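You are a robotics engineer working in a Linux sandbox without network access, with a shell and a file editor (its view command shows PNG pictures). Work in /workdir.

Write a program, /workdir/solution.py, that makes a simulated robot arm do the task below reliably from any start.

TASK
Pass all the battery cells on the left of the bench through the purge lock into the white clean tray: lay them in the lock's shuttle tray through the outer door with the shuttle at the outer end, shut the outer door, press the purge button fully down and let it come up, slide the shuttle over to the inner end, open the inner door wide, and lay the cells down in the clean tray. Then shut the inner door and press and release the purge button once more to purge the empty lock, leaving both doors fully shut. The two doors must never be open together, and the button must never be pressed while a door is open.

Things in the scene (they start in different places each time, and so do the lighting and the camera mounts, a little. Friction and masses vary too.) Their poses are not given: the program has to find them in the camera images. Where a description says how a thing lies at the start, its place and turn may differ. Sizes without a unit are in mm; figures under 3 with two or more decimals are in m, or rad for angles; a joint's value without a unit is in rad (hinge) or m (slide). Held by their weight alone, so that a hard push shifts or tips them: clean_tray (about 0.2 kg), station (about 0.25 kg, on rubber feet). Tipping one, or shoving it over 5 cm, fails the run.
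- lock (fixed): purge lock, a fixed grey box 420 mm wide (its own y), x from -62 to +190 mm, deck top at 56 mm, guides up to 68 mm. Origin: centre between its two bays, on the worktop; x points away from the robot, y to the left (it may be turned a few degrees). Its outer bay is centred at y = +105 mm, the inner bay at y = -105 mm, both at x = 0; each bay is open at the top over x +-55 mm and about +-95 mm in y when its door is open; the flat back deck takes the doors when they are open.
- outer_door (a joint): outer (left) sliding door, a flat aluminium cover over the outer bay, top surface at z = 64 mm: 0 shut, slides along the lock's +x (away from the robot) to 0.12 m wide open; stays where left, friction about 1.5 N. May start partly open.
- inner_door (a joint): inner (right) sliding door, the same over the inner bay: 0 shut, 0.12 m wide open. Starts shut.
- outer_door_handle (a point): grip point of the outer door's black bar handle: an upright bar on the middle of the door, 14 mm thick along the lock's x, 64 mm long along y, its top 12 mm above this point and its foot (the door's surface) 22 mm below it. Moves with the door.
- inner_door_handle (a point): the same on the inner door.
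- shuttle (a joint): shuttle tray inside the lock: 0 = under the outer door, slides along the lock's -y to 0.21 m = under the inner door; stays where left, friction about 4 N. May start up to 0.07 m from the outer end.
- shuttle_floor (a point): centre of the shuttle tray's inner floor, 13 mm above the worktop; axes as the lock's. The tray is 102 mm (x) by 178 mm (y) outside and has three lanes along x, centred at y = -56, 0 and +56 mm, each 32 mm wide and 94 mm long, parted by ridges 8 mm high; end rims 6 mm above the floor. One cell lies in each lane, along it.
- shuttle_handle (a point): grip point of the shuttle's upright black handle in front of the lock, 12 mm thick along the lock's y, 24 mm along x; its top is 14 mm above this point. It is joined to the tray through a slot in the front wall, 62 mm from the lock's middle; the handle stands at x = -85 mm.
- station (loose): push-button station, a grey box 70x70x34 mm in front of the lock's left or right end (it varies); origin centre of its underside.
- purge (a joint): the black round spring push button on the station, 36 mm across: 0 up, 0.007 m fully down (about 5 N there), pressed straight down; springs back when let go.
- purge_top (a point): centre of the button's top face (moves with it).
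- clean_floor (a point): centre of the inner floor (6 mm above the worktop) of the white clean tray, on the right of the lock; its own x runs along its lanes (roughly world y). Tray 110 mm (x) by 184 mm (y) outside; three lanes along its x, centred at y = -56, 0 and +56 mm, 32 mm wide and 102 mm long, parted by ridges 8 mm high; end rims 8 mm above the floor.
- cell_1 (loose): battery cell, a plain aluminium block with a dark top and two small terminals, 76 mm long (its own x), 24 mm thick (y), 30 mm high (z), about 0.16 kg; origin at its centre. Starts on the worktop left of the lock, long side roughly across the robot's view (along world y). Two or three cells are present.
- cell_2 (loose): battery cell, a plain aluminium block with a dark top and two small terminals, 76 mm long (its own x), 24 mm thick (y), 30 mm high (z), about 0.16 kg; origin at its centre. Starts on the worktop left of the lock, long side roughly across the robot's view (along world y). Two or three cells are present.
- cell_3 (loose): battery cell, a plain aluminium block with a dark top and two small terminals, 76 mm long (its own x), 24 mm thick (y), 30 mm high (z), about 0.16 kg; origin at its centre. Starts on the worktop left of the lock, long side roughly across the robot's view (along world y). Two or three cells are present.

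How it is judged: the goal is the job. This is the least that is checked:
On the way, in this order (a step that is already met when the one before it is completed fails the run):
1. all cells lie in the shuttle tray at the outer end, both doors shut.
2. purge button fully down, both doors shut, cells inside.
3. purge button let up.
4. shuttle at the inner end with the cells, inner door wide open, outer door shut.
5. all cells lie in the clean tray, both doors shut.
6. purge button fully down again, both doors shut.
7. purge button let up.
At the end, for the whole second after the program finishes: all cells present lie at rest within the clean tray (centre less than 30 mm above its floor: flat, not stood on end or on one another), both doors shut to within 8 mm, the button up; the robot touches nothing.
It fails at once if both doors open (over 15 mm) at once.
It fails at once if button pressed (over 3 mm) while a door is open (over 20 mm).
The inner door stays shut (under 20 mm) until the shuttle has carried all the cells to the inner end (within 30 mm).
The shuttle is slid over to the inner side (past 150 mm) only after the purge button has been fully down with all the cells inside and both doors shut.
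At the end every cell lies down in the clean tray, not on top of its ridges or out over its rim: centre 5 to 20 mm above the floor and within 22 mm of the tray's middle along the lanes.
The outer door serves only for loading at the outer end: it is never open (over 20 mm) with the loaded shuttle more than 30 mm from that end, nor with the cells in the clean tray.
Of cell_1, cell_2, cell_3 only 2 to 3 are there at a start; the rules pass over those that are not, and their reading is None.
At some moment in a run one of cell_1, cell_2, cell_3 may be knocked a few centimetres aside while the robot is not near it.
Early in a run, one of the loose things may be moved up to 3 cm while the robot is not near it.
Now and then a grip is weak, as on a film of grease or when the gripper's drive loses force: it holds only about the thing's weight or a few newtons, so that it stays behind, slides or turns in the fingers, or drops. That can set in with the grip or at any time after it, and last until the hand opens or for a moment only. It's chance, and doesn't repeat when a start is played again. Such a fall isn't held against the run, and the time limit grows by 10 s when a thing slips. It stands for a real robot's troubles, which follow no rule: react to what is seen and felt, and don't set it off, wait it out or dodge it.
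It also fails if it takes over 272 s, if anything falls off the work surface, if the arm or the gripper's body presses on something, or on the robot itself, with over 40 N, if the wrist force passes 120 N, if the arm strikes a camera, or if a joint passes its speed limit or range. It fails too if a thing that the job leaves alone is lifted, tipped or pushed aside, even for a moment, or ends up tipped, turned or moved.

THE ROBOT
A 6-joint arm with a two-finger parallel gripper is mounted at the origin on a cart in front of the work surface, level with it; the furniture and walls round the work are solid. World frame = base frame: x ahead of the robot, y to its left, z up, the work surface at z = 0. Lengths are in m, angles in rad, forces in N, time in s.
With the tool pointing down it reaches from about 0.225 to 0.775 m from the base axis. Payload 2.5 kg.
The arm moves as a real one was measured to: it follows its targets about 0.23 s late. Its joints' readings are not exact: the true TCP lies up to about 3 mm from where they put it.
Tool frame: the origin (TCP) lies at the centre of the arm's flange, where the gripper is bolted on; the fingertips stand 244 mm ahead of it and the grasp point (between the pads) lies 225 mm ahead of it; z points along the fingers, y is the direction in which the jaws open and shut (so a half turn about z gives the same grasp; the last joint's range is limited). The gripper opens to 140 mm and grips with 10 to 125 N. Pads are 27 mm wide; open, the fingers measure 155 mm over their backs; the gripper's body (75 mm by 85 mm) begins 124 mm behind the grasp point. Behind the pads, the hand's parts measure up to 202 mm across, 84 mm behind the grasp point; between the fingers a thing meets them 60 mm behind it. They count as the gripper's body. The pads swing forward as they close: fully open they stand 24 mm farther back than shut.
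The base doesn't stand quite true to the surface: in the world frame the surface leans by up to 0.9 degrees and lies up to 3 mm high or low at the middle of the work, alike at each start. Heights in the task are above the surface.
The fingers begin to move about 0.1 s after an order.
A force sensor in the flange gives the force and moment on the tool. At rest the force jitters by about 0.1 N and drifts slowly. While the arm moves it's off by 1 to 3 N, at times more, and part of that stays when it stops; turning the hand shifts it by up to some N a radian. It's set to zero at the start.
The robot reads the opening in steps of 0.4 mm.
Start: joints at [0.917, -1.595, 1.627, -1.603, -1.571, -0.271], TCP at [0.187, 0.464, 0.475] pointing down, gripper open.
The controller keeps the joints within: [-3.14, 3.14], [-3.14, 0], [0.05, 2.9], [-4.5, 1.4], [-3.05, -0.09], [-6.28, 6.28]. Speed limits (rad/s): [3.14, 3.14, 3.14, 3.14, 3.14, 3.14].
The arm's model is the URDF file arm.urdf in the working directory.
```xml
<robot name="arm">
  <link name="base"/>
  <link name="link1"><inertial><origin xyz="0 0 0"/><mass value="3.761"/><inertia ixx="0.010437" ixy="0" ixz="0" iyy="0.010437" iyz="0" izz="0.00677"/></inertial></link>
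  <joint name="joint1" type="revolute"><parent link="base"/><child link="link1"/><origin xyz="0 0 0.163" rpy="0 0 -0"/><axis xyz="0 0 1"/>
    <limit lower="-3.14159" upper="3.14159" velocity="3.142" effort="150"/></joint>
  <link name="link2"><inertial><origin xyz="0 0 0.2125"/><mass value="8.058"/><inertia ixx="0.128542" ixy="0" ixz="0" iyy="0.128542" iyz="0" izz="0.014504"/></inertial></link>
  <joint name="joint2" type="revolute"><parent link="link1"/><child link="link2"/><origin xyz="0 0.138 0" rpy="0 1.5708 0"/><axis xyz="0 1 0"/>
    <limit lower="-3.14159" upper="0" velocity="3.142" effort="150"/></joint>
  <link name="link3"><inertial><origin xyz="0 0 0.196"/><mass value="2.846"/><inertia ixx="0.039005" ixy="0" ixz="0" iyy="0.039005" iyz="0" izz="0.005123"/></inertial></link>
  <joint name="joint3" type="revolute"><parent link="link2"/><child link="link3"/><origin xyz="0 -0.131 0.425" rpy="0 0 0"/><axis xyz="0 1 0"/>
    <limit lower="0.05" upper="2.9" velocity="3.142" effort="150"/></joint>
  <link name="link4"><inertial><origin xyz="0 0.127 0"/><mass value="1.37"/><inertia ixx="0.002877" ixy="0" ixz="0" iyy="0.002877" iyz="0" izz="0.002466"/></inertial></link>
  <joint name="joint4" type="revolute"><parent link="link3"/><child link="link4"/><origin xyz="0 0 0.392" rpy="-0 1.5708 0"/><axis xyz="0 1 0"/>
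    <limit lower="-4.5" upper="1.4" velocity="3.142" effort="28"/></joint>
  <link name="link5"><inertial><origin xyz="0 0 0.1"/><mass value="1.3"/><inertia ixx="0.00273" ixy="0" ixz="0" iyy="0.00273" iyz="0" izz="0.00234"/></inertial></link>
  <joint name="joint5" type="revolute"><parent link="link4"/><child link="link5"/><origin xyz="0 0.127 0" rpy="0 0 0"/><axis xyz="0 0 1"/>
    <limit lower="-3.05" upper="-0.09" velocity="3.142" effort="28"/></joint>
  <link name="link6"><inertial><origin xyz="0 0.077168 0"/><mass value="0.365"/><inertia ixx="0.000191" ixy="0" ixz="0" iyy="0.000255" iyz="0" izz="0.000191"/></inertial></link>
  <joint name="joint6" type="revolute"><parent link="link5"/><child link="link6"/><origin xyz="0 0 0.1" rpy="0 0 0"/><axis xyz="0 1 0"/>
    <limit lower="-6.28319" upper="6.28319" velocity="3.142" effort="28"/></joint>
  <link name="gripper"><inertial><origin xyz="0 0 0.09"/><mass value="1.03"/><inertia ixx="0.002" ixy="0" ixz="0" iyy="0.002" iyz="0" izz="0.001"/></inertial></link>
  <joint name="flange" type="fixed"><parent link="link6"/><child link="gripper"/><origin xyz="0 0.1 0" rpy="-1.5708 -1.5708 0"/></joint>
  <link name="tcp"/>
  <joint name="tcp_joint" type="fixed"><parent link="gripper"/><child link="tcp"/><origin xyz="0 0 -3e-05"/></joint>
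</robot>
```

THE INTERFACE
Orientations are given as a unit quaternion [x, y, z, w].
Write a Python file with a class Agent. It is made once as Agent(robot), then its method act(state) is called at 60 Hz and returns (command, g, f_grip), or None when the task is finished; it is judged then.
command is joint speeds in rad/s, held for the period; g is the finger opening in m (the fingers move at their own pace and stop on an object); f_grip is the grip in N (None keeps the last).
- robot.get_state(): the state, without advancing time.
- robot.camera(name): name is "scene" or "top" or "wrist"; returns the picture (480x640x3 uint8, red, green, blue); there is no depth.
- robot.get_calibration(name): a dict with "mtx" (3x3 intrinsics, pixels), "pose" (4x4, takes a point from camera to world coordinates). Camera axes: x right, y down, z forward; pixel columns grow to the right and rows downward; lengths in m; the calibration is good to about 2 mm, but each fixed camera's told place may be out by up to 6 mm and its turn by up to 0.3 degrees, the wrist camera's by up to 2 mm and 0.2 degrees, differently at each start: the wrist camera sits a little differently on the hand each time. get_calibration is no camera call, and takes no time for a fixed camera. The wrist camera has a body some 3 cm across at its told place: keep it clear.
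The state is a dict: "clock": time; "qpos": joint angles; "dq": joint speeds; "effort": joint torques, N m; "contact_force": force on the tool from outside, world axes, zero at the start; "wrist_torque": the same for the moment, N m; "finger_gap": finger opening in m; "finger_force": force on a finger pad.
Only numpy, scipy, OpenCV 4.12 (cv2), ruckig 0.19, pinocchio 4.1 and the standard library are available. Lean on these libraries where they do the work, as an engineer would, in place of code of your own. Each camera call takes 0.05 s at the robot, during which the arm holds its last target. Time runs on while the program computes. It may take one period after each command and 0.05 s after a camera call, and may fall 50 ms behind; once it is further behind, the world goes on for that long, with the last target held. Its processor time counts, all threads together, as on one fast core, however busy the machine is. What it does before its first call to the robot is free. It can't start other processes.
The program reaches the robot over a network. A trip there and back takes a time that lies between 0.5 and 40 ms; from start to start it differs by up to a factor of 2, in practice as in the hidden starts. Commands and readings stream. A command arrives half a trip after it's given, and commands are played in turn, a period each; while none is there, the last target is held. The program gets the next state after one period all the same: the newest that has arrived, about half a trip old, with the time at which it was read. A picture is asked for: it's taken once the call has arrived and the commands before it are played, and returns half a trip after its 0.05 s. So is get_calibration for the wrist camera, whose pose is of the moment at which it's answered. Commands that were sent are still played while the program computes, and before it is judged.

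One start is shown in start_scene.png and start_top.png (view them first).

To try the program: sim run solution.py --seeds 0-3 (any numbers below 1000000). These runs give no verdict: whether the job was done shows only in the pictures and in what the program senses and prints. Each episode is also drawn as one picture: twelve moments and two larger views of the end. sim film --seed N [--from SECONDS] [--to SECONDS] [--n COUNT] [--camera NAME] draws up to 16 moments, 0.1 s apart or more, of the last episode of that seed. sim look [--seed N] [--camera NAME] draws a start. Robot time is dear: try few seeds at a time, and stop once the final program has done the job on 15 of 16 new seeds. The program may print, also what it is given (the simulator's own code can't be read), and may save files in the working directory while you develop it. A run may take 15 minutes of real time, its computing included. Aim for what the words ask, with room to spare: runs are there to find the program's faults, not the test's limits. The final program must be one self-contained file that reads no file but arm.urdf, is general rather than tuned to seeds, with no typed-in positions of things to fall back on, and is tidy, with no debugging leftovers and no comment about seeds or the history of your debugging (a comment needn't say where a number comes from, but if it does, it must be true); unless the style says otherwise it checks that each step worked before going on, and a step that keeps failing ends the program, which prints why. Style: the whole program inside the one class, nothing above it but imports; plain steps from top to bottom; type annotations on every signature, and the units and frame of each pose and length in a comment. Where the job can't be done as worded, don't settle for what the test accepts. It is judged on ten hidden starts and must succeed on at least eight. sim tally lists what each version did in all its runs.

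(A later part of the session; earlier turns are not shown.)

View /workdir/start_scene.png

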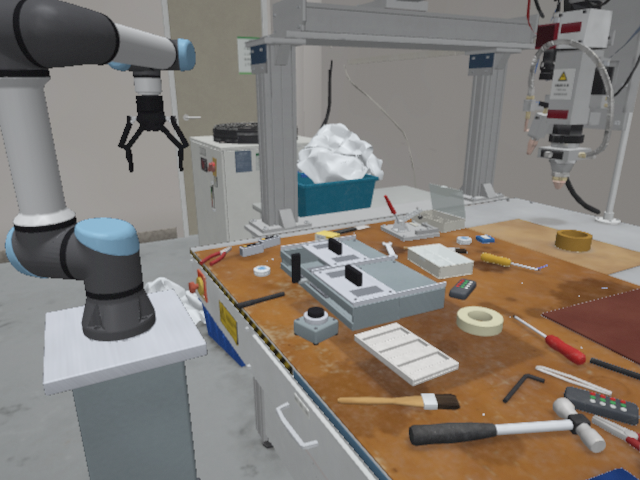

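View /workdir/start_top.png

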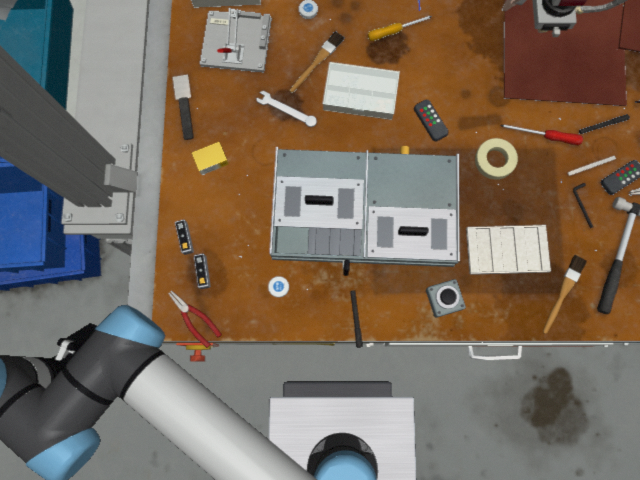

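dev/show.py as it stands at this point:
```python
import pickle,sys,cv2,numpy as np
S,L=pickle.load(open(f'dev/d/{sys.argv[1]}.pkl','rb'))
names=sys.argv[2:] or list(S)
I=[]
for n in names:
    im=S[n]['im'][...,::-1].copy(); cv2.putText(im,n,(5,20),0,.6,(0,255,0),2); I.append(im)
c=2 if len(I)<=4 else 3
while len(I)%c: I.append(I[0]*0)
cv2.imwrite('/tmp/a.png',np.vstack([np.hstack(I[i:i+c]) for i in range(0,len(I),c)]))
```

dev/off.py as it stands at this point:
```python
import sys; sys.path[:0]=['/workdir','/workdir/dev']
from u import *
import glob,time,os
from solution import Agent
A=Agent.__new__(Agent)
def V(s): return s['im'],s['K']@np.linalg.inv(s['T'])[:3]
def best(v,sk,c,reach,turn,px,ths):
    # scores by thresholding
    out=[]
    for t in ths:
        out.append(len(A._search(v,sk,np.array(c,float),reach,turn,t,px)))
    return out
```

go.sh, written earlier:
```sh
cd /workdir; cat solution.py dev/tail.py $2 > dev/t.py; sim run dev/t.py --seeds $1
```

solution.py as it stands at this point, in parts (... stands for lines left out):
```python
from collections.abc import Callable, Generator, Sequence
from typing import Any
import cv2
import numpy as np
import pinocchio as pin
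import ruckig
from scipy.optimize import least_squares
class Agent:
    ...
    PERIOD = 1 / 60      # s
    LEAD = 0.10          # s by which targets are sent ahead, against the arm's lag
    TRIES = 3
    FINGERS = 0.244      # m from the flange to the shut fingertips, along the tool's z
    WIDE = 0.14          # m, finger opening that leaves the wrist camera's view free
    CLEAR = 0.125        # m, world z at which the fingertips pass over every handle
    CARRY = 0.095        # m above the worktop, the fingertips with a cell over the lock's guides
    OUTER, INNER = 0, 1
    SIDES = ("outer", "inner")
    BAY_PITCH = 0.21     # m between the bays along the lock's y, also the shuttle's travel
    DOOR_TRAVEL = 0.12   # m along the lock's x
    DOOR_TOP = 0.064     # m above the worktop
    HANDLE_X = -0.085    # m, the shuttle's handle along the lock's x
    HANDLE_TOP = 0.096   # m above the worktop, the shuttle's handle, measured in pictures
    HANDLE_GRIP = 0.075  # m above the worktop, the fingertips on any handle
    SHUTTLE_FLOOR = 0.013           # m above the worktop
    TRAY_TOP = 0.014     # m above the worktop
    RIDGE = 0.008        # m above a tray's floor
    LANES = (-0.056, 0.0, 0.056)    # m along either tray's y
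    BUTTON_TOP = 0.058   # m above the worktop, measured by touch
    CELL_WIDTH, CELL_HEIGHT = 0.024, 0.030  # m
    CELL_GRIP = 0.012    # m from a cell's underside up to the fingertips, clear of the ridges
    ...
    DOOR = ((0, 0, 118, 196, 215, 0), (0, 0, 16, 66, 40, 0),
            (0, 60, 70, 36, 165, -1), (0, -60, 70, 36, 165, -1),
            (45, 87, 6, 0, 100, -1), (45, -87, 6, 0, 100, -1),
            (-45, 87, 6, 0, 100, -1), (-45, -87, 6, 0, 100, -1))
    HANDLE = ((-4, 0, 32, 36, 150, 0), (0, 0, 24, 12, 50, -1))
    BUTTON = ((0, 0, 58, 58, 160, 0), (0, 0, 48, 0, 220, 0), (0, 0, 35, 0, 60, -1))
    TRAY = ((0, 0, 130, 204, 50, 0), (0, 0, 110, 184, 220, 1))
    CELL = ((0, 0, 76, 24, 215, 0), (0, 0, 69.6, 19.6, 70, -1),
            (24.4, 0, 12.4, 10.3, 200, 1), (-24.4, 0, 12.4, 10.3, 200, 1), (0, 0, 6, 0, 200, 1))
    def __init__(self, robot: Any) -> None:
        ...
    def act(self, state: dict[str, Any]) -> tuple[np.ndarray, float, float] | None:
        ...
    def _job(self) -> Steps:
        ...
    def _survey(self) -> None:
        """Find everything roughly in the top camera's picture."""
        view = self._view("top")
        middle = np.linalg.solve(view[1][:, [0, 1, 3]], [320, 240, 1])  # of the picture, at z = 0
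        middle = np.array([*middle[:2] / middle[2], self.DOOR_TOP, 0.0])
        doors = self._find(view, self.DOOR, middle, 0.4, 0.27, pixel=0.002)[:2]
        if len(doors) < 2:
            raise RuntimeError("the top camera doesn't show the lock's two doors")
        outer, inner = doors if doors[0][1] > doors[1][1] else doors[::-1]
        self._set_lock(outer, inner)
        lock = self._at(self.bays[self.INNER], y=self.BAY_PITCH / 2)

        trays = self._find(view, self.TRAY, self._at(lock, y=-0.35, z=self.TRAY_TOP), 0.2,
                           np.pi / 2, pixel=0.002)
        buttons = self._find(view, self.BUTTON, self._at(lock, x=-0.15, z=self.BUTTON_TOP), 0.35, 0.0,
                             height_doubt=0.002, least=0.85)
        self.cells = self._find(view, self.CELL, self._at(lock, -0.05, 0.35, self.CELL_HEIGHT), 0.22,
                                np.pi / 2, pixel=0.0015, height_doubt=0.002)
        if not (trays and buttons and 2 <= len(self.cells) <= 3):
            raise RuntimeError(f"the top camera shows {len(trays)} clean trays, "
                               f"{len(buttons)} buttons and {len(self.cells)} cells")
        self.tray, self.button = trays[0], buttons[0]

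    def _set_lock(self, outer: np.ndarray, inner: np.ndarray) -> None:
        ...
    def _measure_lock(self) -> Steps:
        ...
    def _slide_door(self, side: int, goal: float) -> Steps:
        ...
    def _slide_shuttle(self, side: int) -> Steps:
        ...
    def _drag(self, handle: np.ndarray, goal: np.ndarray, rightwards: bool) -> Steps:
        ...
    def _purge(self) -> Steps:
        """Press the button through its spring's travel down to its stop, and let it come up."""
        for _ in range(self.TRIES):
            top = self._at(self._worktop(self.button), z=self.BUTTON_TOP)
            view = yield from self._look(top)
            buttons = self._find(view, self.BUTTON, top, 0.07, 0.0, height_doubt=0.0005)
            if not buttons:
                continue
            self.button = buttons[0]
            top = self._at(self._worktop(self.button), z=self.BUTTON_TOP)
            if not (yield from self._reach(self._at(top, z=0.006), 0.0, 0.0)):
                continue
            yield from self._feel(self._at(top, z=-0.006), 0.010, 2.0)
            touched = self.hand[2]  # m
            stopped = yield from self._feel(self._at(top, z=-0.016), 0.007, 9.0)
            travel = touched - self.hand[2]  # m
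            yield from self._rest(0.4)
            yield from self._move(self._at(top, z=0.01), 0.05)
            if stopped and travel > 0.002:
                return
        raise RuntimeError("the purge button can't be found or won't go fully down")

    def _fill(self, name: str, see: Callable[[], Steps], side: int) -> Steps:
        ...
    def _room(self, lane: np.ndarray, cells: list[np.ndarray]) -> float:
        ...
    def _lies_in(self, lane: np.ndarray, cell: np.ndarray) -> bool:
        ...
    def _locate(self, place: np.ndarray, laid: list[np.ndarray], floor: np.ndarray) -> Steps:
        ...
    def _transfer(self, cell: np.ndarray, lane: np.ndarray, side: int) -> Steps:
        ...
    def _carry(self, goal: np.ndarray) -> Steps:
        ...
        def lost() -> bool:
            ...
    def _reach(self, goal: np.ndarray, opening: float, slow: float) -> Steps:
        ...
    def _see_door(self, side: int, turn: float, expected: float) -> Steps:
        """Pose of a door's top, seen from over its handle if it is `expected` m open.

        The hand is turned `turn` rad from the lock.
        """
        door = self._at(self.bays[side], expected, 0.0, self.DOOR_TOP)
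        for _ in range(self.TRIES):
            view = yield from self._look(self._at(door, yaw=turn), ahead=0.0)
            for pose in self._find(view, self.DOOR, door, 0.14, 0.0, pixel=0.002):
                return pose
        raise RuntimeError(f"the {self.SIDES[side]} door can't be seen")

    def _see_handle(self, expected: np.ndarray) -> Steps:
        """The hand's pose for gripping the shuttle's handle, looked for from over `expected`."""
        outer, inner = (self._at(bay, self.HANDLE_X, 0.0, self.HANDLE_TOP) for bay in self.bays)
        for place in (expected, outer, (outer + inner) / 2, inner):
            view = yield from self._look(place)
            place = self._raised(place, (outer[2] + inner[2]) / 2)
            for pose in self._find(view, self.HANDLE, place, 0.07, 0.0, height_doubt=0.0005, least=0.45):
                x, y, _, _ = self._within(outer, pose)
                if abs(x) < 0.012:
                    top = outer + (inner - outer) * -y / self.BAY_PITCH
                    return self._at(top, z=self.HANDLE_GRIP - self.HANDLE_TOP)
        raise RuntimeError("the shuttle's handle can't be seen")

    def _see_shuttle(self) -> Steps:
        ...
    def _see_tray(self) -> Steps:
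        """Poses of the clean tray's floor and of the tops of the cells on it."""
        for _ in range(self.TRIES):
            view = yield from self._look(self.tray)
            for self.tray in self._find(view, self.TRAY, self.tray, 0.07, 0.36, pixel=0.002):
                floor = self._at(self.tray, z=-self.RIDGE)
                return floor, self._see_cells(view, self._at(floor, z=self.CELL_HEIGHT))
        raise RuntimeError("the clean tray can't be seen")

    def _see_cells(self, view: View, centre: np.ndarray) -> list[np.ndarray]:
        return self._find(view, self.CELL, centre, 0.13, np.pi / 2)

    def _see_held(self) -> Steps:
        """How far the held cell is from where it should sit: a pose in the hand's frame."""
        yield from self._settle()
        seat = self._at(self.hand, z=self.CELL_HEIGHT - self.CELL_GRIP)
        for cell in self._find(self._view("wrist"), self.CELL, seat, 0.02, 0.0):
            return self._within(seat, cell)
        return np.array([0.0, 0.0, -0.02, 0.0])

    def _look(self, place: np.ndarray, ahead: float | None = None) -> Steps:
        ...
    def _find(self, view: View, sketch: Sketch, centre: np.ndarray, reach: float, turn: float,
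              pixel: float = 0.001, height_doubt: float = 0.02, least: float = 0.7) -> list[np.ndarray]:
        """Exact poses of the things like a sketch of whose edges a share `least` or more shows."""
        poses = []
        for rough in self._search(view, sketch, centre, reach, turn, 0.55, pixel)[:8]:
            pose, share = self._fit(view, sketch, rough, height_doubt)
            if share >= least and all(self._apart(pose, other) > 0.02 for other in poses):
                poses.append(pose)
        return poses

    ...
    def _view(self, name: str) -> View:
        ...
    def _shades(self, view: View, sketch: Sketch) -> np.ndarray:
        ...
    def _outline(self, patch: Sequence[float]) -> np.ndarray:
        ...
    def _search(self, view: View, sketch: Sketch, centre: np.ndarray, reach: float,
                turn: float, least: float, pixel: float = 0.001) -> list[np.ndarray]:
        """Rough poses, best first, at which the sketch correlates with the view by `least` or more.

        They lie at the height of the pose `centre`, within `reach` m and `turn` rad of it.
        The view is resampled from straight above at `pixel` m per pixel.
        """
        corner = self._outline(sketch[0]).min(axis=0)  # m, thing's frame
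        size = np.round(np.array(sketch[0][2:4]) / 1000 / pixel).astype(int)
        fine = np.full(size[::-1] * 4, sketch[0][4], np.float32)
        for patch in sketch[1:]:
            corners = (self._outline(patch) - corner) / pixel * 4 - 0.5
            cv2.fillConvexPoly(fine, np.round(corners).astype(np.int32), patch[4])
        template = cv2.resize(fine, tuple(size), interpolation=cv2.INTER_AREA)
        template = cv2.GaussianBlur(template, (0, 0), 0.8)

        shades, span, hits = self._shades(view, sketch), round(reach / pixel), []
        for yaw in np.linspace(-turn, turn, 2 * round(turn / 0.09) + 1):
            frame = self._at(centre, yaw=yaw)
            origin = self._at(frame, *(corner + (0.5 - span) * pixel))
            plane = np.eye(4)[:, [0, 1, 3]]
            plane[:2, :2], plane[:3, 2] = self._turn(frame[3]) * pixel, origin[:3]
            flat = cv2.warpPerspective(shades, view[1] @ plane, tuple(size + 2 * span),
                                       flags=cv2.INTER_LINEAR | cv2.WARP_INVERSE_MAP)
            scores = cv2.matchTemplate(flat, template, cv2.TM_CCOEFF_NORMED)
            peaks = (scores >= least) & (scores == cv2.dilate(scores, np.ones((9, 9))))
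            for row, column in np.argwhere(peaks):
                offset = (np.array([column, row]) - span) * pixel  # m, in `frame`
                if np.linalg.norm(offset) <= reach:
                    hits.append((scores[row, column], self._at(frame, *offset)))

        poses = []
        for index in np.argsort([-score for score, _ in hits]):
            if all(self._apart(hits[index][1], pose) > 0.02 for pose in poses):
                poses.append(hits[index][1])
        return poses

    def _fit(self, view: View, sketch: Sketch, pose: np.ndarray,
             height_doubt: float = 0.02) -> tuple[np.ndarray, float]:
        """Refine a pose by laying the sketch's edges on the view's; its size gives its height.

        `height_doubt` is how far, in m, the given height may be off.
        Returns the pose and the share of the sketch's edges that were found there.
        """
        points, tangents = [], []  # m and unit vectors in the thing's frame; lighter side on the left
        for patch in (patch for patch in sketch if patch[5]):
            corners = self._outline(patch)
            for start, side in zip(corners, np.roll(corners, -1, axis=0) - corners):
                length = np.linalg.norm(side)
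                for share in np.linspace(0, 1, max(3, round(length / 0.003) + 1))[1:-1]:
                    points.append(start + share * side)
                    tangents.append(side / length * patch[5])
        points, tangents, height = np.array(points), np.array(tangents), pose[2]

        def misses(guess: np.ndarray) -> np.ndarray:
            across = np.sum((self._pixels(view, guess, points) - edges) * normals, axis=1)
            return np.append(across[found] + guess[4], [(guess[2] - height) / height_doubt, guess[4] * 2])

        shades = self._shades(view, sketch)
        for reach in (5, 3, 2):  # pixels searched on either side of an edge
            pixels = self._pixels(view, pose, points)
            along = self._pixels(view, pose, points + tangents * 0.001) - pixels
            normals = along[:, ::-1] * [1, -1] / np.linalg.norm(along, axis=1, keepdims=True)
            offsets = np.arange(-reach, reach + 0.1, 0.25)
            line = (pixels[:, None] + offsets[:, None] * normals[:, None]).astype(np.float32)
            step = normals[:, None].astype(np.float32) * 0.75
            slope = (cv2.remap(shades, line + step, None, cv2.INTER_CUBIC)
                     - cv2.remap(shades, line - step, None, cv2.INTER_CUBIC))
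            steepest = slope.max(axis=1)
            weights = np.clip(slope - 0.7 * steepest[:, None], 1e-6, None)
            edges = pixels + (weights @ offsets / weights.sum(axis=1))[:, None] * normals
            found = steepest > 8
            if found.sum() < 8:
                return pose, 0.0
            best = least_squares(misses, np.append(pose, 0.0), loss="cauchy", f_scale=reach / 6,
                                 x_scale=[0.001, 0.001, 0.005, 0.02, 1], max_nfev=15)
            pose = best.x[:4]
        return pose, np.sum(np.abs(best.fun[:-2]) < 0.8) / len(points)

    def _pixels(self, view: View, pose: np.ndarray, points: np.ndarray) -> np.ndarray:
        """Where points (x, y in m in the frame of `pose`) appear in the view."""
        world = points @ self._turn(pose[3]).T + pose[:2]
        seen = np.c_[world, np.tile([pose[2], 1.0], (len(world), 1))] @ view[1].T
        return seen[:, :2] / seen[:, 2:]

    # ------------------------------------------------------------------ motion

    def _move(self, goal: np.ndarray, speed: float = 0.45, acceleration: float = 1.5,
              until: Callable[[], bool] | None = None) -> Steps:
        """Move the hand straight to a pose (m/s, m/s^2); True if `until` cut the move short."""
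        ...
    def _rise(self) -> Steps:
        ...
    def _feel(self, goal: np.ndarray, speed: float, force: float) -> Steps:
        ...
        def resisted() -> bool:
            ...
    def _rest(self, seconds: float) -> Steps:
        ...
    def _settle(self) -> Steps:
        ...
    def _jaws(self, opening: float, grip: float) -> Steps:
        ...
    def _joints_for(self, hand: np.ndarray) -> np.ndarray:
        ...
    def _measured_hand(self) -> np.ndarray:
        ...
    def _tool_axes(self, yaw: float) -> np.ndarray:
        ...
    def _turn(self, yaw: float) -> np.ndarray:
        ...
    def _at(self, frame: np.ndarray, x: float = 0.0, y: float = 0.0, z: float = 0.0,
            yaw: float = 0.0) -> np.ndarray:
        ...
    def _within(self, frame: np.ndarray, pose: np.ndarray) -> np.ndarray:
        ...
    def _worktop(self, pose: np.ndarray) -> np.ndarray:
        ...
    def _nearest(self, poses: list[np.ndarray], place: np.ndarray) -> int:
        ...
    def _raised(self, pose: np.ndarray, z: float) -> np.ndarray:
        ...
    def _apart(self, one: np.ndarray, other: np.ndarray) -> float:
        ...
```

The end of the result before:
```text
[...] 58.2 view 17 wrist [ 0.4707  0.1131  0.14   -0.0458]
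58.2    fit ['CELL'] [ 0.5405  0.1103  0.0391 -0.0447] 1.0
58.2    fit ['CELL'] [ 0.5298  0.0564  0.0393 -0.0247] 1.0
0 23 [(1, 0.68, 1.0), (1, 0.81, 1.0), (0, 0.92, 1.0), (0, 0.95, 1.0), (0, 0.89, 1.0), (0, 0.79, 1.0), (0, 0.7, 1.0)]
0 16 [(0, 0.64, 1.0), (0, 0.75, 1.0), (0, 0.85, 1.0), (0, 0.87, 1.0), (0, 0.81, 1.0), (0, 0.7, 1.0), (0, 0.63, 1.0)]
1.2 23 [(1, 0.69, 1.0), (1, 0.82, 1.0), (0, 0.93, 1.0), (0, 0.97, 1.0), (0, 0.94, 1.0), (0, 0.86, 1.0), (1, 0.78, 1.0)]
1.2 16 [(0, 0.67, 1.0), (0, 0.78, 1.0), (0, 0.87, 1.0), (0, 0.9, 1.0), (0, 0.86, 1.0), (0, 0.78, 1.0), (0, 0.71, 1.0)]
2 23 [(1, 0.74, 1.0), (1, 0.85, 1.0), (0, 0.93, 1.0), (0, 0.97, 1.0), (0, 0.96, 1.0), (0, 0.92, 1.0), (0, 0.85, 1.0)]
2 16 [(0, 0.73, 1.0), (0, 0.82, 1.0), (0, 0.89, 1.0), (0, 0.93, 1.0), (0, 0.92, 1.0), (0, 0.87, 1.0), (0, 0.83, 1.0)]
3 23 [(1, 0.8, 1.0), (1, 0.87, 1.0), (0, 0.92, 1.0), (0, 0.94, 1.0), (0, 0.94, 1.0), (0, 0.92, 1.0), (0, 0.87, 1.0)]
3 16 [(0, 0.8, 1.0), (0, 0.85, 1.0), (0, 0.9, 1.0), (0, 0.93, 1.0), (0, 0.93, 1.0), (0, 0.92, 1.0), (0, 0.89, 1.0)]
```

```bash
cd /workdir; cat > dev/ed.py <<'E'
s=open('/workdir/solution.py').read()
def between(a,b,new):
    global s
    i=s.index(a); j=s.index(b,i); s=s[:i]+new+s[j:]
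def rep(a,b):
    global s
    assert a in s,a
    s=s.replace(a,b)
def save(): open('/workdir/solution.py','w').write(s)
E
python - <<'E'
import sys; sys.path.insert(0,'dev')
from ed import *
rep('''pose: np.ndarray,
             height_doubt: float = 0.02) -> tuple[np.ndarray, float]:
        """Refine a pose by laying the sketch's edges on the view's; its size gives its height.

        `height_doubt` is how far, in m, the given height may be off.
''','''pose: np.ndarray,
             gauge: bool) -> tuple[np.ndarray, float]:
        """Refine a pose by laying the sketch's edges on the view's.

        With `gauge` its height is taken from the thing's size in the view, else it is kept.
''')
rep("np.array(points), np.array(tangents), pose[2]","np.array(points), np.array(tangents)"); rep("points, tangents, height =","points, tangents =")
between('        def misses','        shades = self._shades(view, sketch)\n        for reach','''        free = np.array([0.001, 0.001, 0.005 * gauge, 0.02])  # m and rad per unit of change

        def misses(change: np.ndarray) -> np.ndarray:
            """Pixels by which the edges are missed; change[4] is how far blur spreads light areas."""
            shown = self._pixels(view, pose + free * change[:4], points)
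            return np.append(np.sum((shown - edges) * normals, axis=1)[found] + change[4], 2 * change[4])

''')
between('            best = least_squares','    def _pixels','''            best = least_squares(misses, np.zeros(5), loss="cauchy", f_scale=reach / 6, max_nfev=20)
            pose = pose + free * best.x[:4]
        return pose, np.sum(np.abs(best.fun[:-1]) < 0.8) / len(points)

''')
rep('height_doubt: float = 0.02, least','gauge: bool = False, least'); rep('rough, height_doubt)','rough, gauge)')
rep(', height_doubt=0.002)',')'); rep('\n                             height_doubt=0.002, least=0.85)',' least=0.85)'); rep(', height_doubt=0.0005','')
rep('door, 0.14, 0.0, pixel=0.002)','door, 0.14, 0.0, pixel=0.002, gauge=True)')
rep('centre, 0.13, np.pi / 2)','centre, 0.13, np.pi / 2, gauge=True)')
rep('self.CELL, seat, 0.02, 0.0)','self.CELL, self._at(seat, z=-0.008), 0.02, 0.0, gauge=True)')
rep('(0, 0), 0.8)','(0, 0), 1.8)')
rep('            scores = cv2.matchTemplate(flat, template,','            scores = cv2.matchTemplate(cv2.GaussianBlur(flat, (0, 0), 1.5), template,')
rep('''            view = yield from self._look(self.tray)
''','''            self.tray[2] = self._worktop(self.tray)[2] + self.TRAY_TOP
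            view = yield from self._look(self.tray)
''')
save()
E
cat > dev/x1.py <<'E'
Dev=Agent
class Agent(Dev):
    def drop(s,cell,to,past):
        v=yield from s._look(s._at(s._worktop(cell),z=.03)); c=s._see_cells(v,s._at(s._worktop(cell),z=.03)); c=c[s._nearest(c,cell)]
        g=s._at(c,z=-.018); yield from s._reach(g,.04,.02); yield from s._jaws(0,40.)
        yield from s._move(s._raised(g,.125)); yield from s._move(s._raised(s._at(to,y=.06),.125)); yield from s._move(s._raised(s._at(to,y=.06),.092))
        def u(): 
            if s._within(to,s._measured_hand())[1]<.018*(past>0)+.0005: s.opening=.03
            return s.opening>0 and s.state['finger_gap']>.028
        yield from s._move(s._raised(s._at(to,y=-past),.092),.18,.8,until=u); yield from s._jaws(.04,20.)
        v=yield from s._look(to); s._see_cells(v,s._at(s._worktop(to),z=.04)); s._view('top')
    def _job(s):
        s._survey(); yield from s._measure_lock(); o=s.bays[0]
        if s.button[1]>0 and s.doors[0]<.04:
            yield from s._slide_shuttle(0); yield from s._slide_door(0,.12)
            T=[(s._at(o,y=.112),0),(s._at(o,y=.098),0),(s._at(o,y=-.012),.05)]
        else:
            t=s.tray; T=[(s._at(t,y=-.04),.05),(s._at(t,y=.016),0),(s._at(s.bays[1],y=-.103),.05)]
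        for c,(t,p) in zip(s.cells,T): yield from s.drop(c,t,p)
E
rm dev/d/r*; time sh dev/go.sh 5-6 dev/x1.py; grep -e view -e CELL dev/d/r*.txt | cut -c1-110
```

```text
seed 5: ran (41.92 s, 1.48 s of it while the program computed)
  peaks (forces smoothed over 0.04 s; joint_speed as a share of its limit): {'wrist_N': 65.39, 'joint_speed': 0.57}
  printed:
    tag 61673 shift [-2.4152 -0.1289  0.    ]
seed 6: ran (53.52 s, 1.71 s of it while the program computed)
  peaks (forces smoothed over 0.04 s; joint_speed as a share of its limit): {'wrist_N': 33.31, 'joint_speed': 0.76}
  printed:
    tag 63254 shift [-0.3977 -0.0772  0.    ]
seed 5 drawn, picture: /workdir/pics/film_25_5.png
seed 6 drawn, picture: /workdir/pics/film_25_6.png
2 run
dev/d/r61673.txt:0.0 view 0 top [0.1867 0.4638 0.2311 1.1881]
dev/d/r61673.txt:0.0    fit ['CELL'] [0.6093 0.3732 0.03   0.4849] 1.0
dev/d/r61673.txt:0.0    fit ['CELL'] [0.3619 0.2782 0.03   0.0852] 0.99
dev/d/r61673.txt:0.0    fit ['CELL'] [0.4377 0.2923 0.03   0.0051] 1.0
dev/d/r61673.txt:3.1 view 1 wrist [ 0.5454 -0.089   0.14    1.5343]
dev/d/r61673.txt:5.0 view 2 wrist [ 0.5454 -0.089   0.14   -0.0365]
dev/d/r61673.txt:6.4 view 3 wrist [ 0.6088  0.1188  0.14   -0.0365]
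dev/d/r61673.txt:7.9 view 4 wrist [ 0.5406  0.3753  0.14   -0.0305]
dev/d/r61673.txt:7.9    fit ['CELL'] [0.6111 0.3781 0.023  0.4915] 1.0
dev/d/r61673.txt:17.4 view 5 wrist [ 0.4559 -0.3842  0.14   -0.0348]
dev/d/r61673.txt:17.4 view 6 top [ 0.4559 -0.3842  0.14   -0.0348]
dev/d/r61673.txt:20.0 view 7 wrist [ 0.2932  0.2803  0.14   -0.0305]
dev/d/r61673.txt:20.0    fit ['CELL'] [0.3627 0.2804 0.0249 0.0975] 1.0
dev/d/r61673.txt:20.0    fit ['CELL'] [0.4391 0.2953 0.0252 0.021 ] 0.99
dev/d/r61673.txt:29.1 view 8 wrist [ 0.4579 -0.3282  0.14   -0.0348]
dev/d/r61673.txt:29.1 view 9 top [ 0.4579 -0.3282  0.14   -0.0348]
dev/d/r61673.txt:31.6 view 10 wrist [ 0.369   0.2944  0.14   -0.0305]
dev/d/r61673.txt:31.6    fit ['CELL'] [0.4391 0.295  0.0246 0.0224] 1.0
dev/d/r61673.txt:40.3 view 11 wrist [ 0.4766 -0.1901  0.14   -0.0305]
dev/d/r61673.txt:40.3 view 12 top [ 0.4766 -0.1901  0.14   -0.0305]
dev/d/r63254.txt:0.0 view 0 top [0.1868 0.4638 0.2311 1.1879]
dev/d/r63254.txt:0.0    fit ['CELL'] [ 0.4399  0.2695  0.03   -0.3965] 1.0
dev/d/r63254.txt:0.0    fit ['CELL'] [ 0.5485  0.2373  0.03   -0.2145] 1.0
dev/d/r63254.txt:0.0    fit ['CELL'] [ 0.6335  0.221   0.03   -0.0631] 0.99
dev/d/r63254.txt:3.2 view 1 wrist [ 0.5382 -0.1662  0.14    1.5573]
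dev/d/r63254.txt:5.2 view 2 wrist [ 0.5382 -0.1662  0.14   -0.0135]
dev/d/r63254.txt:6.6 view 3 wrist [ 0.5701  0.0434  0.14   -0.0135]
dev/d/r63254.txt:8.0 view 4 wrist [ 0.3888  0.0256  0.14   -0.0126]
dev/d/r63254.txt:15.0 view 5 wrist [ 0.389   0.0456  0.14   -0.0126]
dev/d/r63254.txt:22.9 view 6 wrist [0.6628 0.0421 0.14   1.5582]
dev/d/r63254.txt:24.9 view 7 wrist [ 0.3712  0.2704  0.14   -0.0126]
dev/d/r63254.txt:24.9    fit ['CELL'] [ 0.4583  0.3337  0.0259 -0.3965] 1.0
dev/d/r63254.txt:24.9    fit ['CELL'] [ -7.4435   3.199  -24.3244   1.6144] 0.61
dev/d/r63254.txt:33.2 view 8 wrist [ 0.4754  0.1565  0.14   -0.0126]
dev/d/r63254.txt:33.2    fit ['CELL'] [ 0.552   0.24    0.0254 -0.2092] 1.0
dev/d/r63254.txt:33.2    fit ['CELL'] [ 0.6377  0.2238  0.0258 -0.0603] 1.0
dev/d/r63254.txt:33.2 view 9 top [ 0.4754  0.1565  0.14   -0.0126]
dev/d/r63254.txt:34.5 view 10 wrist [ 0.4798  0.2382  0.14   -0.0126]
dev/d/r63254.txt:34.5    fit ['CELL'] [ 0.5527  0.2401  0.0258 -0.2087] 1.0
dev/d/r63254.txt:34.5    fit ['CELL'] [ 0.6383  0.224   0.0261 -0.0604] 1.0
dev/d/r63254.txt:42.4 view 11 wrist [ 0.4752  0.1425  0.14   -0.0126]
dev/d/r63254.txt:42.4    fit ['CELL'] [ 0.5541  0.2505  0.025  -0.1351] 1.0
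dev/d/r63254.txt:42.4    fit ['CELL'] [ 0.6377  0.2239  0.0254 -0.0607] 0.99
dev/d/r63254.txt:42.4 view 12 top [ 0.4752  0.1425  0.14   -0.0126]
dev/d/r63254.txt:43.8 view 13 wrist [ 0.5647  0.2218  0.14   -0.0126]
dev/d/r63254.txt:43.8    fit ['CELL'] [ 0.5544  0.2499  0.0255 -0.1348] 1.0
dev/d/r63254.txt:43.8    fit ['CELL'] [ 0.6379  0.2235  0.0256 -0.0598] 1.0
dev/d/r63254.txt:51.9 view 14 wrist [ 0.4739  0.0325  0.14   -0.0126]
dev/d/r63254.txt:51.9    fit ['CELL'] [ 0.4407  0.0494  0.0046 -0.0661] 0.45
dev/d/r63254.txt:51.9 view 15 top [ 0.4739  0.0325  0.14   -0.0126]

real	1m53.616s
user	0m0.042s
sys	0m0.014s
```

```bash
cd /workdir; python dev/show.py r61673 5 8 11 6 9 12; cp /tmp/a.png /tmp/b.png; python dev/show.py r63254 7 8 11 14 9 15; grep -e feel -e jaws dev/d/r61673.txt
```

View /tmp/b.png

View /tmp/a.png

```text
10.0 feel (0.15, 10.0) False left mm [0. 0. 0.] dF [-0.6713 -0.1531 -1.6398]
10.9 feel (0.035, 6.0) False left mm [0. 0. 0.] dF [-0.7764 -0.0821  0.9695]
11.5 jaws (0, 40.0) 0.021945 42.4 [ 2.3229 -0.1823  2.6853]
15.8 jaws (0.04, 20.0) 0.0399 0.0 [ 3.8753 -1.3568  0.2493]
21.9 feel (0.15, 10.0) False left mm [0. 0. 0.] dF [-0.1136  0.3093  0.7629]
22.9 feel (0.035, 6.0) False left mm [0. 0. 0.] dF [-0.3292  0.9311 -0.0215]
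23.5 jaws (0, 40.0) 0.021945 41.0 [ 3.0729 -0.9578  3.8682]
27.6 jaws (0.04, 20.0) 0.0399 0.0 [ 3.5701 -0.905  -0.0087]
33.5 feel (0.15, 10.0) False left mm [0. 0. 0.] dF [-1.3359 -0.4371  0.2336]
34.5 feel (0.035, 6.0) False left mm [0. 0. 0.] dF [0.7017 0.5607 0.2884]
35.1 jaws (0, 40.0) 0.021945 41.6 [ 3.104  -0.8943  3.8952]
38.8 jaws (0.04, 20.0) 0.0399 0.0 [ 3.037  -1.7645 -0.2173]
```

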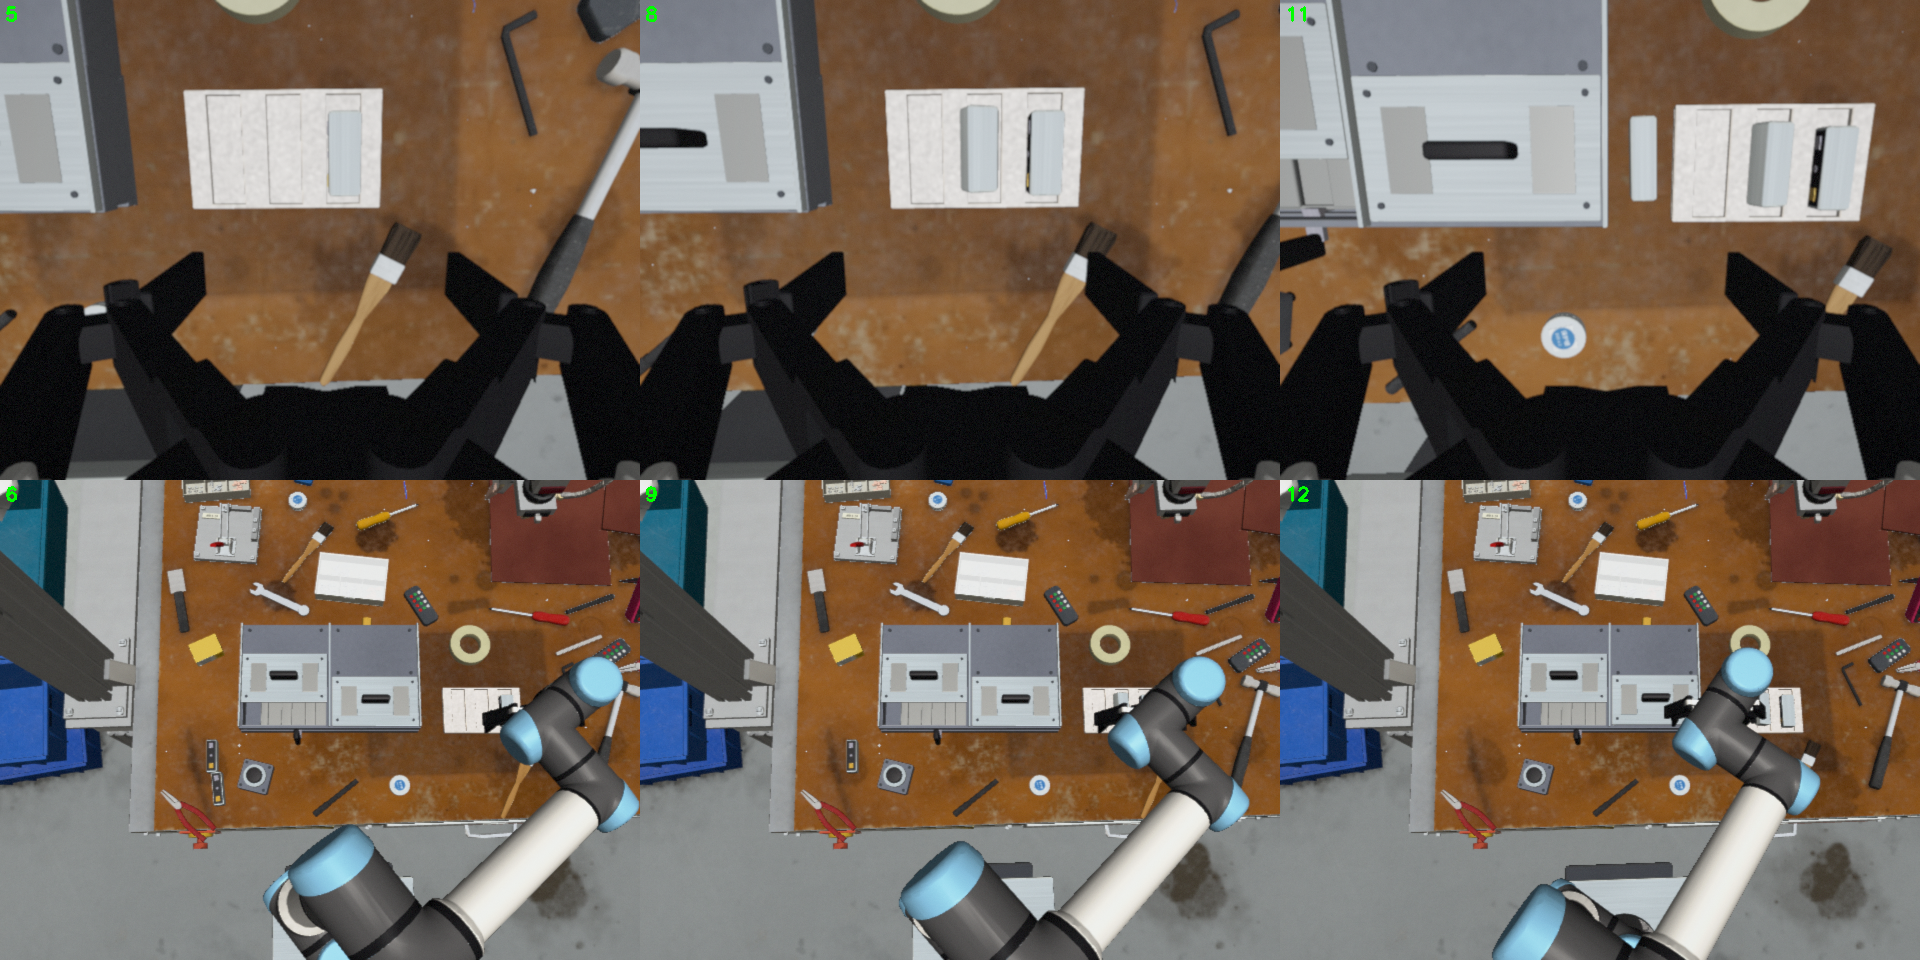

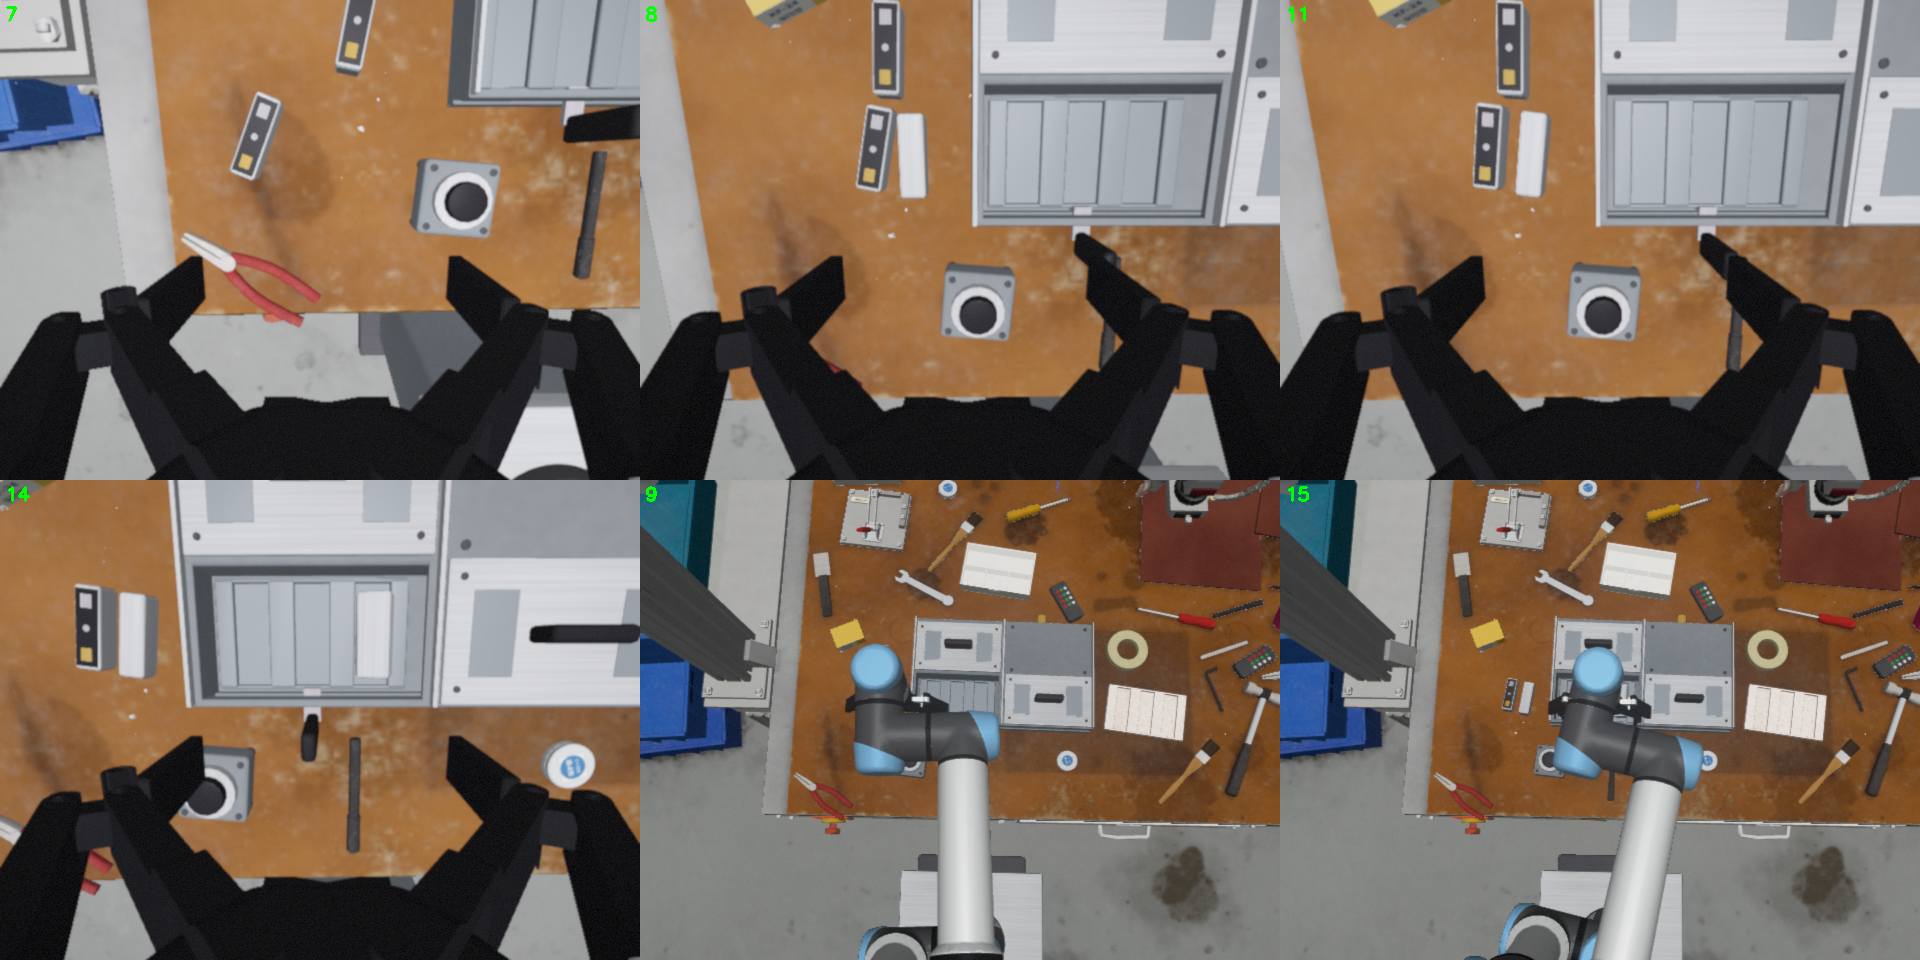

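```bash
cd /workdir; mkdir -p dev/keep; mv dev/d/r* dev/keep/; python - <<'E'
import sys; sys.path.insert(0,'dev')
from ed import *
between('        corner = self._outline(sketch[0])','    def _fit','''        corner = self._outline(sketch[0]).min(axis=0)  # m, thing's frame
        size = np.round(np.array(sketch[0][2:4]) / 1000 / pixel).astype(int)
        fine = np.full(size[::-1] * 4, sketch[0][4], np.float32)
        for patch in sketch[1:]:
            corners = (self._outline(patch) - corner) / pixel * 4 - 0.5
            cv2.fillConvexPoly(fine, np.round(corners).astype(np.int32), patch[4])
        template = cv2.resize(fine, tuple(size), interpolation=cv2.INTER_AREA)
        template = cv2.GaussianBlur(template, (0, 0), 1.8)

        shades, span, hits = self._shades(view, sketch), round(reach / pixel), []
        for yaw in np.linspace(-turn, turn, 2 * round(turn / 0.09) + 1):
            frame = self._at(centre, yaw=yaw)
            flat = self._flatten((shades, view[1]), frame, size + 2 * span, pixel)
            scores = cv2.matchTemplate(cv2.GaussianBlur(flat, (0, 0), 1.5), template,
                                       cv2.TM_CCOEFF_NORMED)
            hits += self._peaks(scores, 0.55, frame, pixel)
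        return self._best(hits)

    def _search_tumbled(self, view: View, centre: np.ndarray, reach: float) -> list[np.ndarray]:
        """Poses, best first, of plain grey faces of a cell's size with an edge on all four sides.

        They lie at the height of the pose `centre`, within `reach` m of it.
        """
        span, hits = round(reach * 1000), []  # the view is resampled at 1 mm per pixel
        picture = cv2.GaussianBlur(view[0].astype(np.float32), (0, 0), 0.7)

        def shifted(field: np.ndarray, x: int, y: int) -> np.ndarray:
            return field[45 + y:46 + y + 2 * span, 45 + x:46 + x + 2 * span]

        def contrast(slope: np.ndarray, side: tuple[int, int]) -> np.ndarray:
            return cv2.transform(np.abs(cv2.blur(slope, side)), np.full((1, 3), 1 / 3))

        for yaw in np.linspace(-np.pi / 2, np.pi / 2, 48, endpoint=False):
            frame = self._at(centre, yaw=yaw)
            flat = self._flatten((picture, view[1]), frame, np.full(2, 2 * span + 91), 0.001)
            along, across = (cv2.Sobel(flat, -1, *order, scale=1 / 8) for order in ((1, 0), (0, 1)))
            ends, flanks = contrast(along, (1, 17)), contrast(across, (31, 1))
            flanks = np.minimum(np.roll(flanks, 17, axis=1), np.roll(flanks, -17, axis=1))
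            ends = np.max([np.minimum(shifted(ends, -half, 0), shifted(ends, half + odd, 0))
                           for half in (36, 37, 38, 39) for odd in (0, 1)], axis=0)
            flanks = np.max([np.minimum(shifted(flanks, 0, -half), shifted(flanks, 0, half + odd))
                             for half in range(11, 17) for odd in (0, 1)], axis=0)
            marks = cv2.blur(contrast(along, (1, 5)) + contrast(across, (5, 1)), (63, 13))
            red, _, blue = cv2.split(shifted(cv2.blur(flat, (63, 13)), 0, 0))
            grey = (blue > 110) & (blue > 0.85 * red)
            scores = (np.sqrt(np.minimum(ends, flanks) * np.sqrt(ends * flanks))
                      - shifted(marks, 0, 0)) * grey
            hits += self._peaks(scores, self.TH, frame, 0.001)
        return self._best(hits)

    def _flatten(self, view: View, frame: np.ndarray, size: np.ndarray, pixel: float) -> np.ndarray:
        """The level plane round the pose `frame`: `size` pixels of `pixel` m along its x and y."""
        plane = np.eye(4)[:, [0, 1, 3]]
        plane[:2, :2] = self._turn(frame[3]) * pixel
        plane[:3, 2] = self._at(frame, *((1 - size) / 2 * pixel))[:3]
        return cv2.warpPerspective(view[0], view[1] @ plane, tuple(size),
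                                   flags=cv2.INTER_LINEAR | cv2.WARP_INVERSE_MAP)

    def _peaks(self, scores: np.ndarray, least: float, frame: np.ndarray,
               pixel: float) -> list[tuple[float, np.ndarray]]:
        """(score, pose) of the peaks in the round middle of a square map centred on `frame`."""
        span = len(scores) // 2
        peaks = np.argwhere((scores >= least) & (scores == cv2.dilate(scores, np.ones((9, 9)))))
        return [(scores[row, column], self._at(frame, (column - span) * pixel, (row - span) * pixel))
                for row, column in peaks if np.hypot(row - span, column - span) <= span]

    def _best(self, hits: list[tuple[float, np.ndarray]]) -> list[np.ndarray]:
        """The poses of (score, pose) pairs, best first, one for each thing."""
        poses = []
        for index in np.argsort([-score for score, _ in hits]):
            if all(self._apart(hits[index][1], pose) > 0.02 for pose in poses):
                poses.append(hits[index][1])
        return poses

''')
rep('turn: float, least: float, pixel: float = 0.001) -> list[np.ndarray]:\n        """Rough poses, best first, at which the sketch correlates with the view by `least` or more.','turn: float, pixel: float) -> list[np.ndarray]:\n        """Rough poses, best first, at which the sketch correlates with the view.')
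rep('reach, turn, 0.55, pixel)[:8]','reach, turn, pixel)[:12]')
save()
E
cat > dev/tt.py <<'E'
from off import *
A.TH=0.3
ob=A._best
def nb(h):
    P=ob(h); return [(round(float(max(s for s,q in h if q is p)),1),p) for p in P]
A._best=nb
def t(f,k,c):
    S,L=pickle.load(open(f'dev/keep/{f}.pkl','rb')); s=S[k]; v=(s['im'],s['P'])
    c=A._raised(A._at(s['hand'],x=.069),c); t0=time.time(); print(f,k,A._search_tumbled(v,c,.13)[:5],round(time.time()-t0,2))
for k in '5','8','11': t('r61673',k,.033)
for k in '5','7','8','10','11','14': t('r63254',k,.028)
S,L=load('p1')
for k in S:
    if k in('top','scene') or k.startswith(('g','sg')): continue
    print(k,A._search_tumbled(V(S[k]),np.r_[S[k]['T'][:2,3],.033,0],.13)[:3])
E
python dev/tt.py
```

```text
r61673 5 [(6.8, array([ 0.5243, -0.4035,  0.033 , -0.0348])), (0.5, array([ 0.5352, -0.3499,  0.033 , -0.0348]))] 0.66
r61673 8 [(8.5, array([ 0.5303, -0.3467,  0.033 , -0.0348])), (5.4, array([ 0.5243, -0.4025,  0.033 , -0.0348])), (2.0, array([ 0.5182, -0.376 ,  0.033 , -0.1003])), (0.4, array([ 0.5371, -0.2939,  0.033 , -0.0348]))] 0.65
r61673 11 [(31.5, array([ 0.5395, -0.227 ,  0.033 , -0.0305])), (3.1, array([ 0.5316, -0.3208,  0.033 , -0.0305])), (1.2, array([ 0.556 , -0.1765,  0.033 , -0.0305])), (0.4, array([ 0.5324, -0.0719,  0.033 , -1.4704])), (0.3, array([ 0.6423, -0.152 ,  0.033 , -0.8159]))] 0.64
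r63254 5 [(7.8, array([ 0.5077,  0.0981,  0.028 , -1.5834])), (6.2, array([ 0.507 ,  0.0451,  0.028 , -1.5834])), (5.3, array([ 0.5064, -0.0049,  0.028 , -1.5834])), (4.3, array([ 0.5069,  0.1181,  0.028 , -1.5834])), (3.0, array([ 0.396 ,  0.1225,  0.028 , -0.0126]))] 0.66
r63254 7 [(12.8, array([ 0.4562,  0.3323,  0.028 , -0.4053])), (1.9, array([ 0.4014,  0.1691,  0.028 , -0.1435])), (0.3, array([ 0.4236,  0.1447,  0.028 , -1.5834]))] 0.66
r63254 8 [(26.4, array([ 0.545 ,  0.2046,  0.028 , -0.0126])), (4.3, array([ 0.5604,  0.236 ,  0.028 , -0.2089])), (2.9, array([0.4241, 0.143 , 0.028 , 1.4928])), (1.3, array([ 0.6558,  0.1134,  0.028 , -1.5179])), (0.7, array([0.5512, 0.048 , 0.028 , 0.1838]))] 0.66
r63254 10 [(26.3, array([ 0.5454,  0.2054,  0.028 , -0.0126])), (12.8, array([ 0.6401,  0.2252,  0.028 , -0.078 ])), (10.7, array([ 0.5547,  0.2412,  0.028 , -0.2089])), (0.3, array([0.5429, 0.1088, 0.028 , 0.1183]))] 0.67
r63254 11 [(25.8, array([ 0.5459,  0.2091,  0.028 , -0.1435])), (2.9, array([0.424 , 0.143 , 0.028 , 1.4928])), (1.4, array([ 0.6558,  0.1145,  0.028 , -1.5179])), (0.8, array([0.5496, 0.1019, 0.028 , 0.1838])), (0.7, array([ 0.5357,  0.0484,  0.028 , -0.2089]))] 0.61
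r63254 14 [(11.8, array([ 0.5433, -0.0124,  0.028 , -0.0126])), (1.5, array([ 0.5473, -0.0904,  0.028 , -0.0126])), (1.0, array([ 0.6392, -0.0287,  0.028 ,  0.6419])), (0.9, array([ 0.5538,  0.0978,  0.028 , -0.2089])), (0.7, array([ 0.6391,  0.1128,  0.028 , -0.4707]))] 0.63
cells [(6.2, array([ 0.504 ,  0.3644,  0.033 , -0.0654])), (1.4, array([0.4677, 0.2874, 0.033 , 0.1963]))]
outer [(11.4, array([ 0.5403,  0.0357,  0.033 , -0.0654])), (7.7, array([ 0.5445,  0.1146,  0.033 , -0.0654])), (6.6, array([ 0.5458,  0.2268,  0.033 , -0.0654]))]
mid [(5.2, array([ 0.5388,  0.0564,  0.033 , -0.0654])), (3.8, array([ 0.5412,  0.1084,  0.033 , -0.0654])), (3.4, array([ 0.5405,  0.0823,  0.033 , -0.0654]))]
mid90 [(5.4, array([ 0.5384,  0.1103,  0.033 , -0.0654])), (5.2, array([ 0.5342,  0.0304,  0.033 , -0.0654])), (4.9, array([ 0.5367,  0.0843,  0.033 , -0.0654]))]
midm90 [(4.0, array([ 0.5396,  0.1049,  0.033 , -0.0654])), (3.4, array([ 0.5424,  0.0556,  0.033 , -0.0654])), (3.3, array([ 0.5389,  0.0799,  0.033 , -0.0654]))]
inner [(12.7, array([ 0.5378,  0.0473,  0.033 , -0.0654])), (2.4, array([ 0.5408, -0.1823,  0.033 , -0.0654])), (1.8, array([ 0.6347, -0.0427,  0.033 , -1.3744]))]
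tray [(0.8, array([ 0.5287, -0.4016,  0.033 ,  0.    ])), (0.4, array([ 0.5337, -0.2486,  0.033 ,  0.    ])), (0.3, array([ 0.5257, -0.3236,  0.033 ,  0.    ]))]
st [(2.8, array([ 0.5329, -0.1475,  0.033 ,  1.309 ])), (0.6, array([ 0.423 , -0.1672,  0.033 , -1.1781]))]
```

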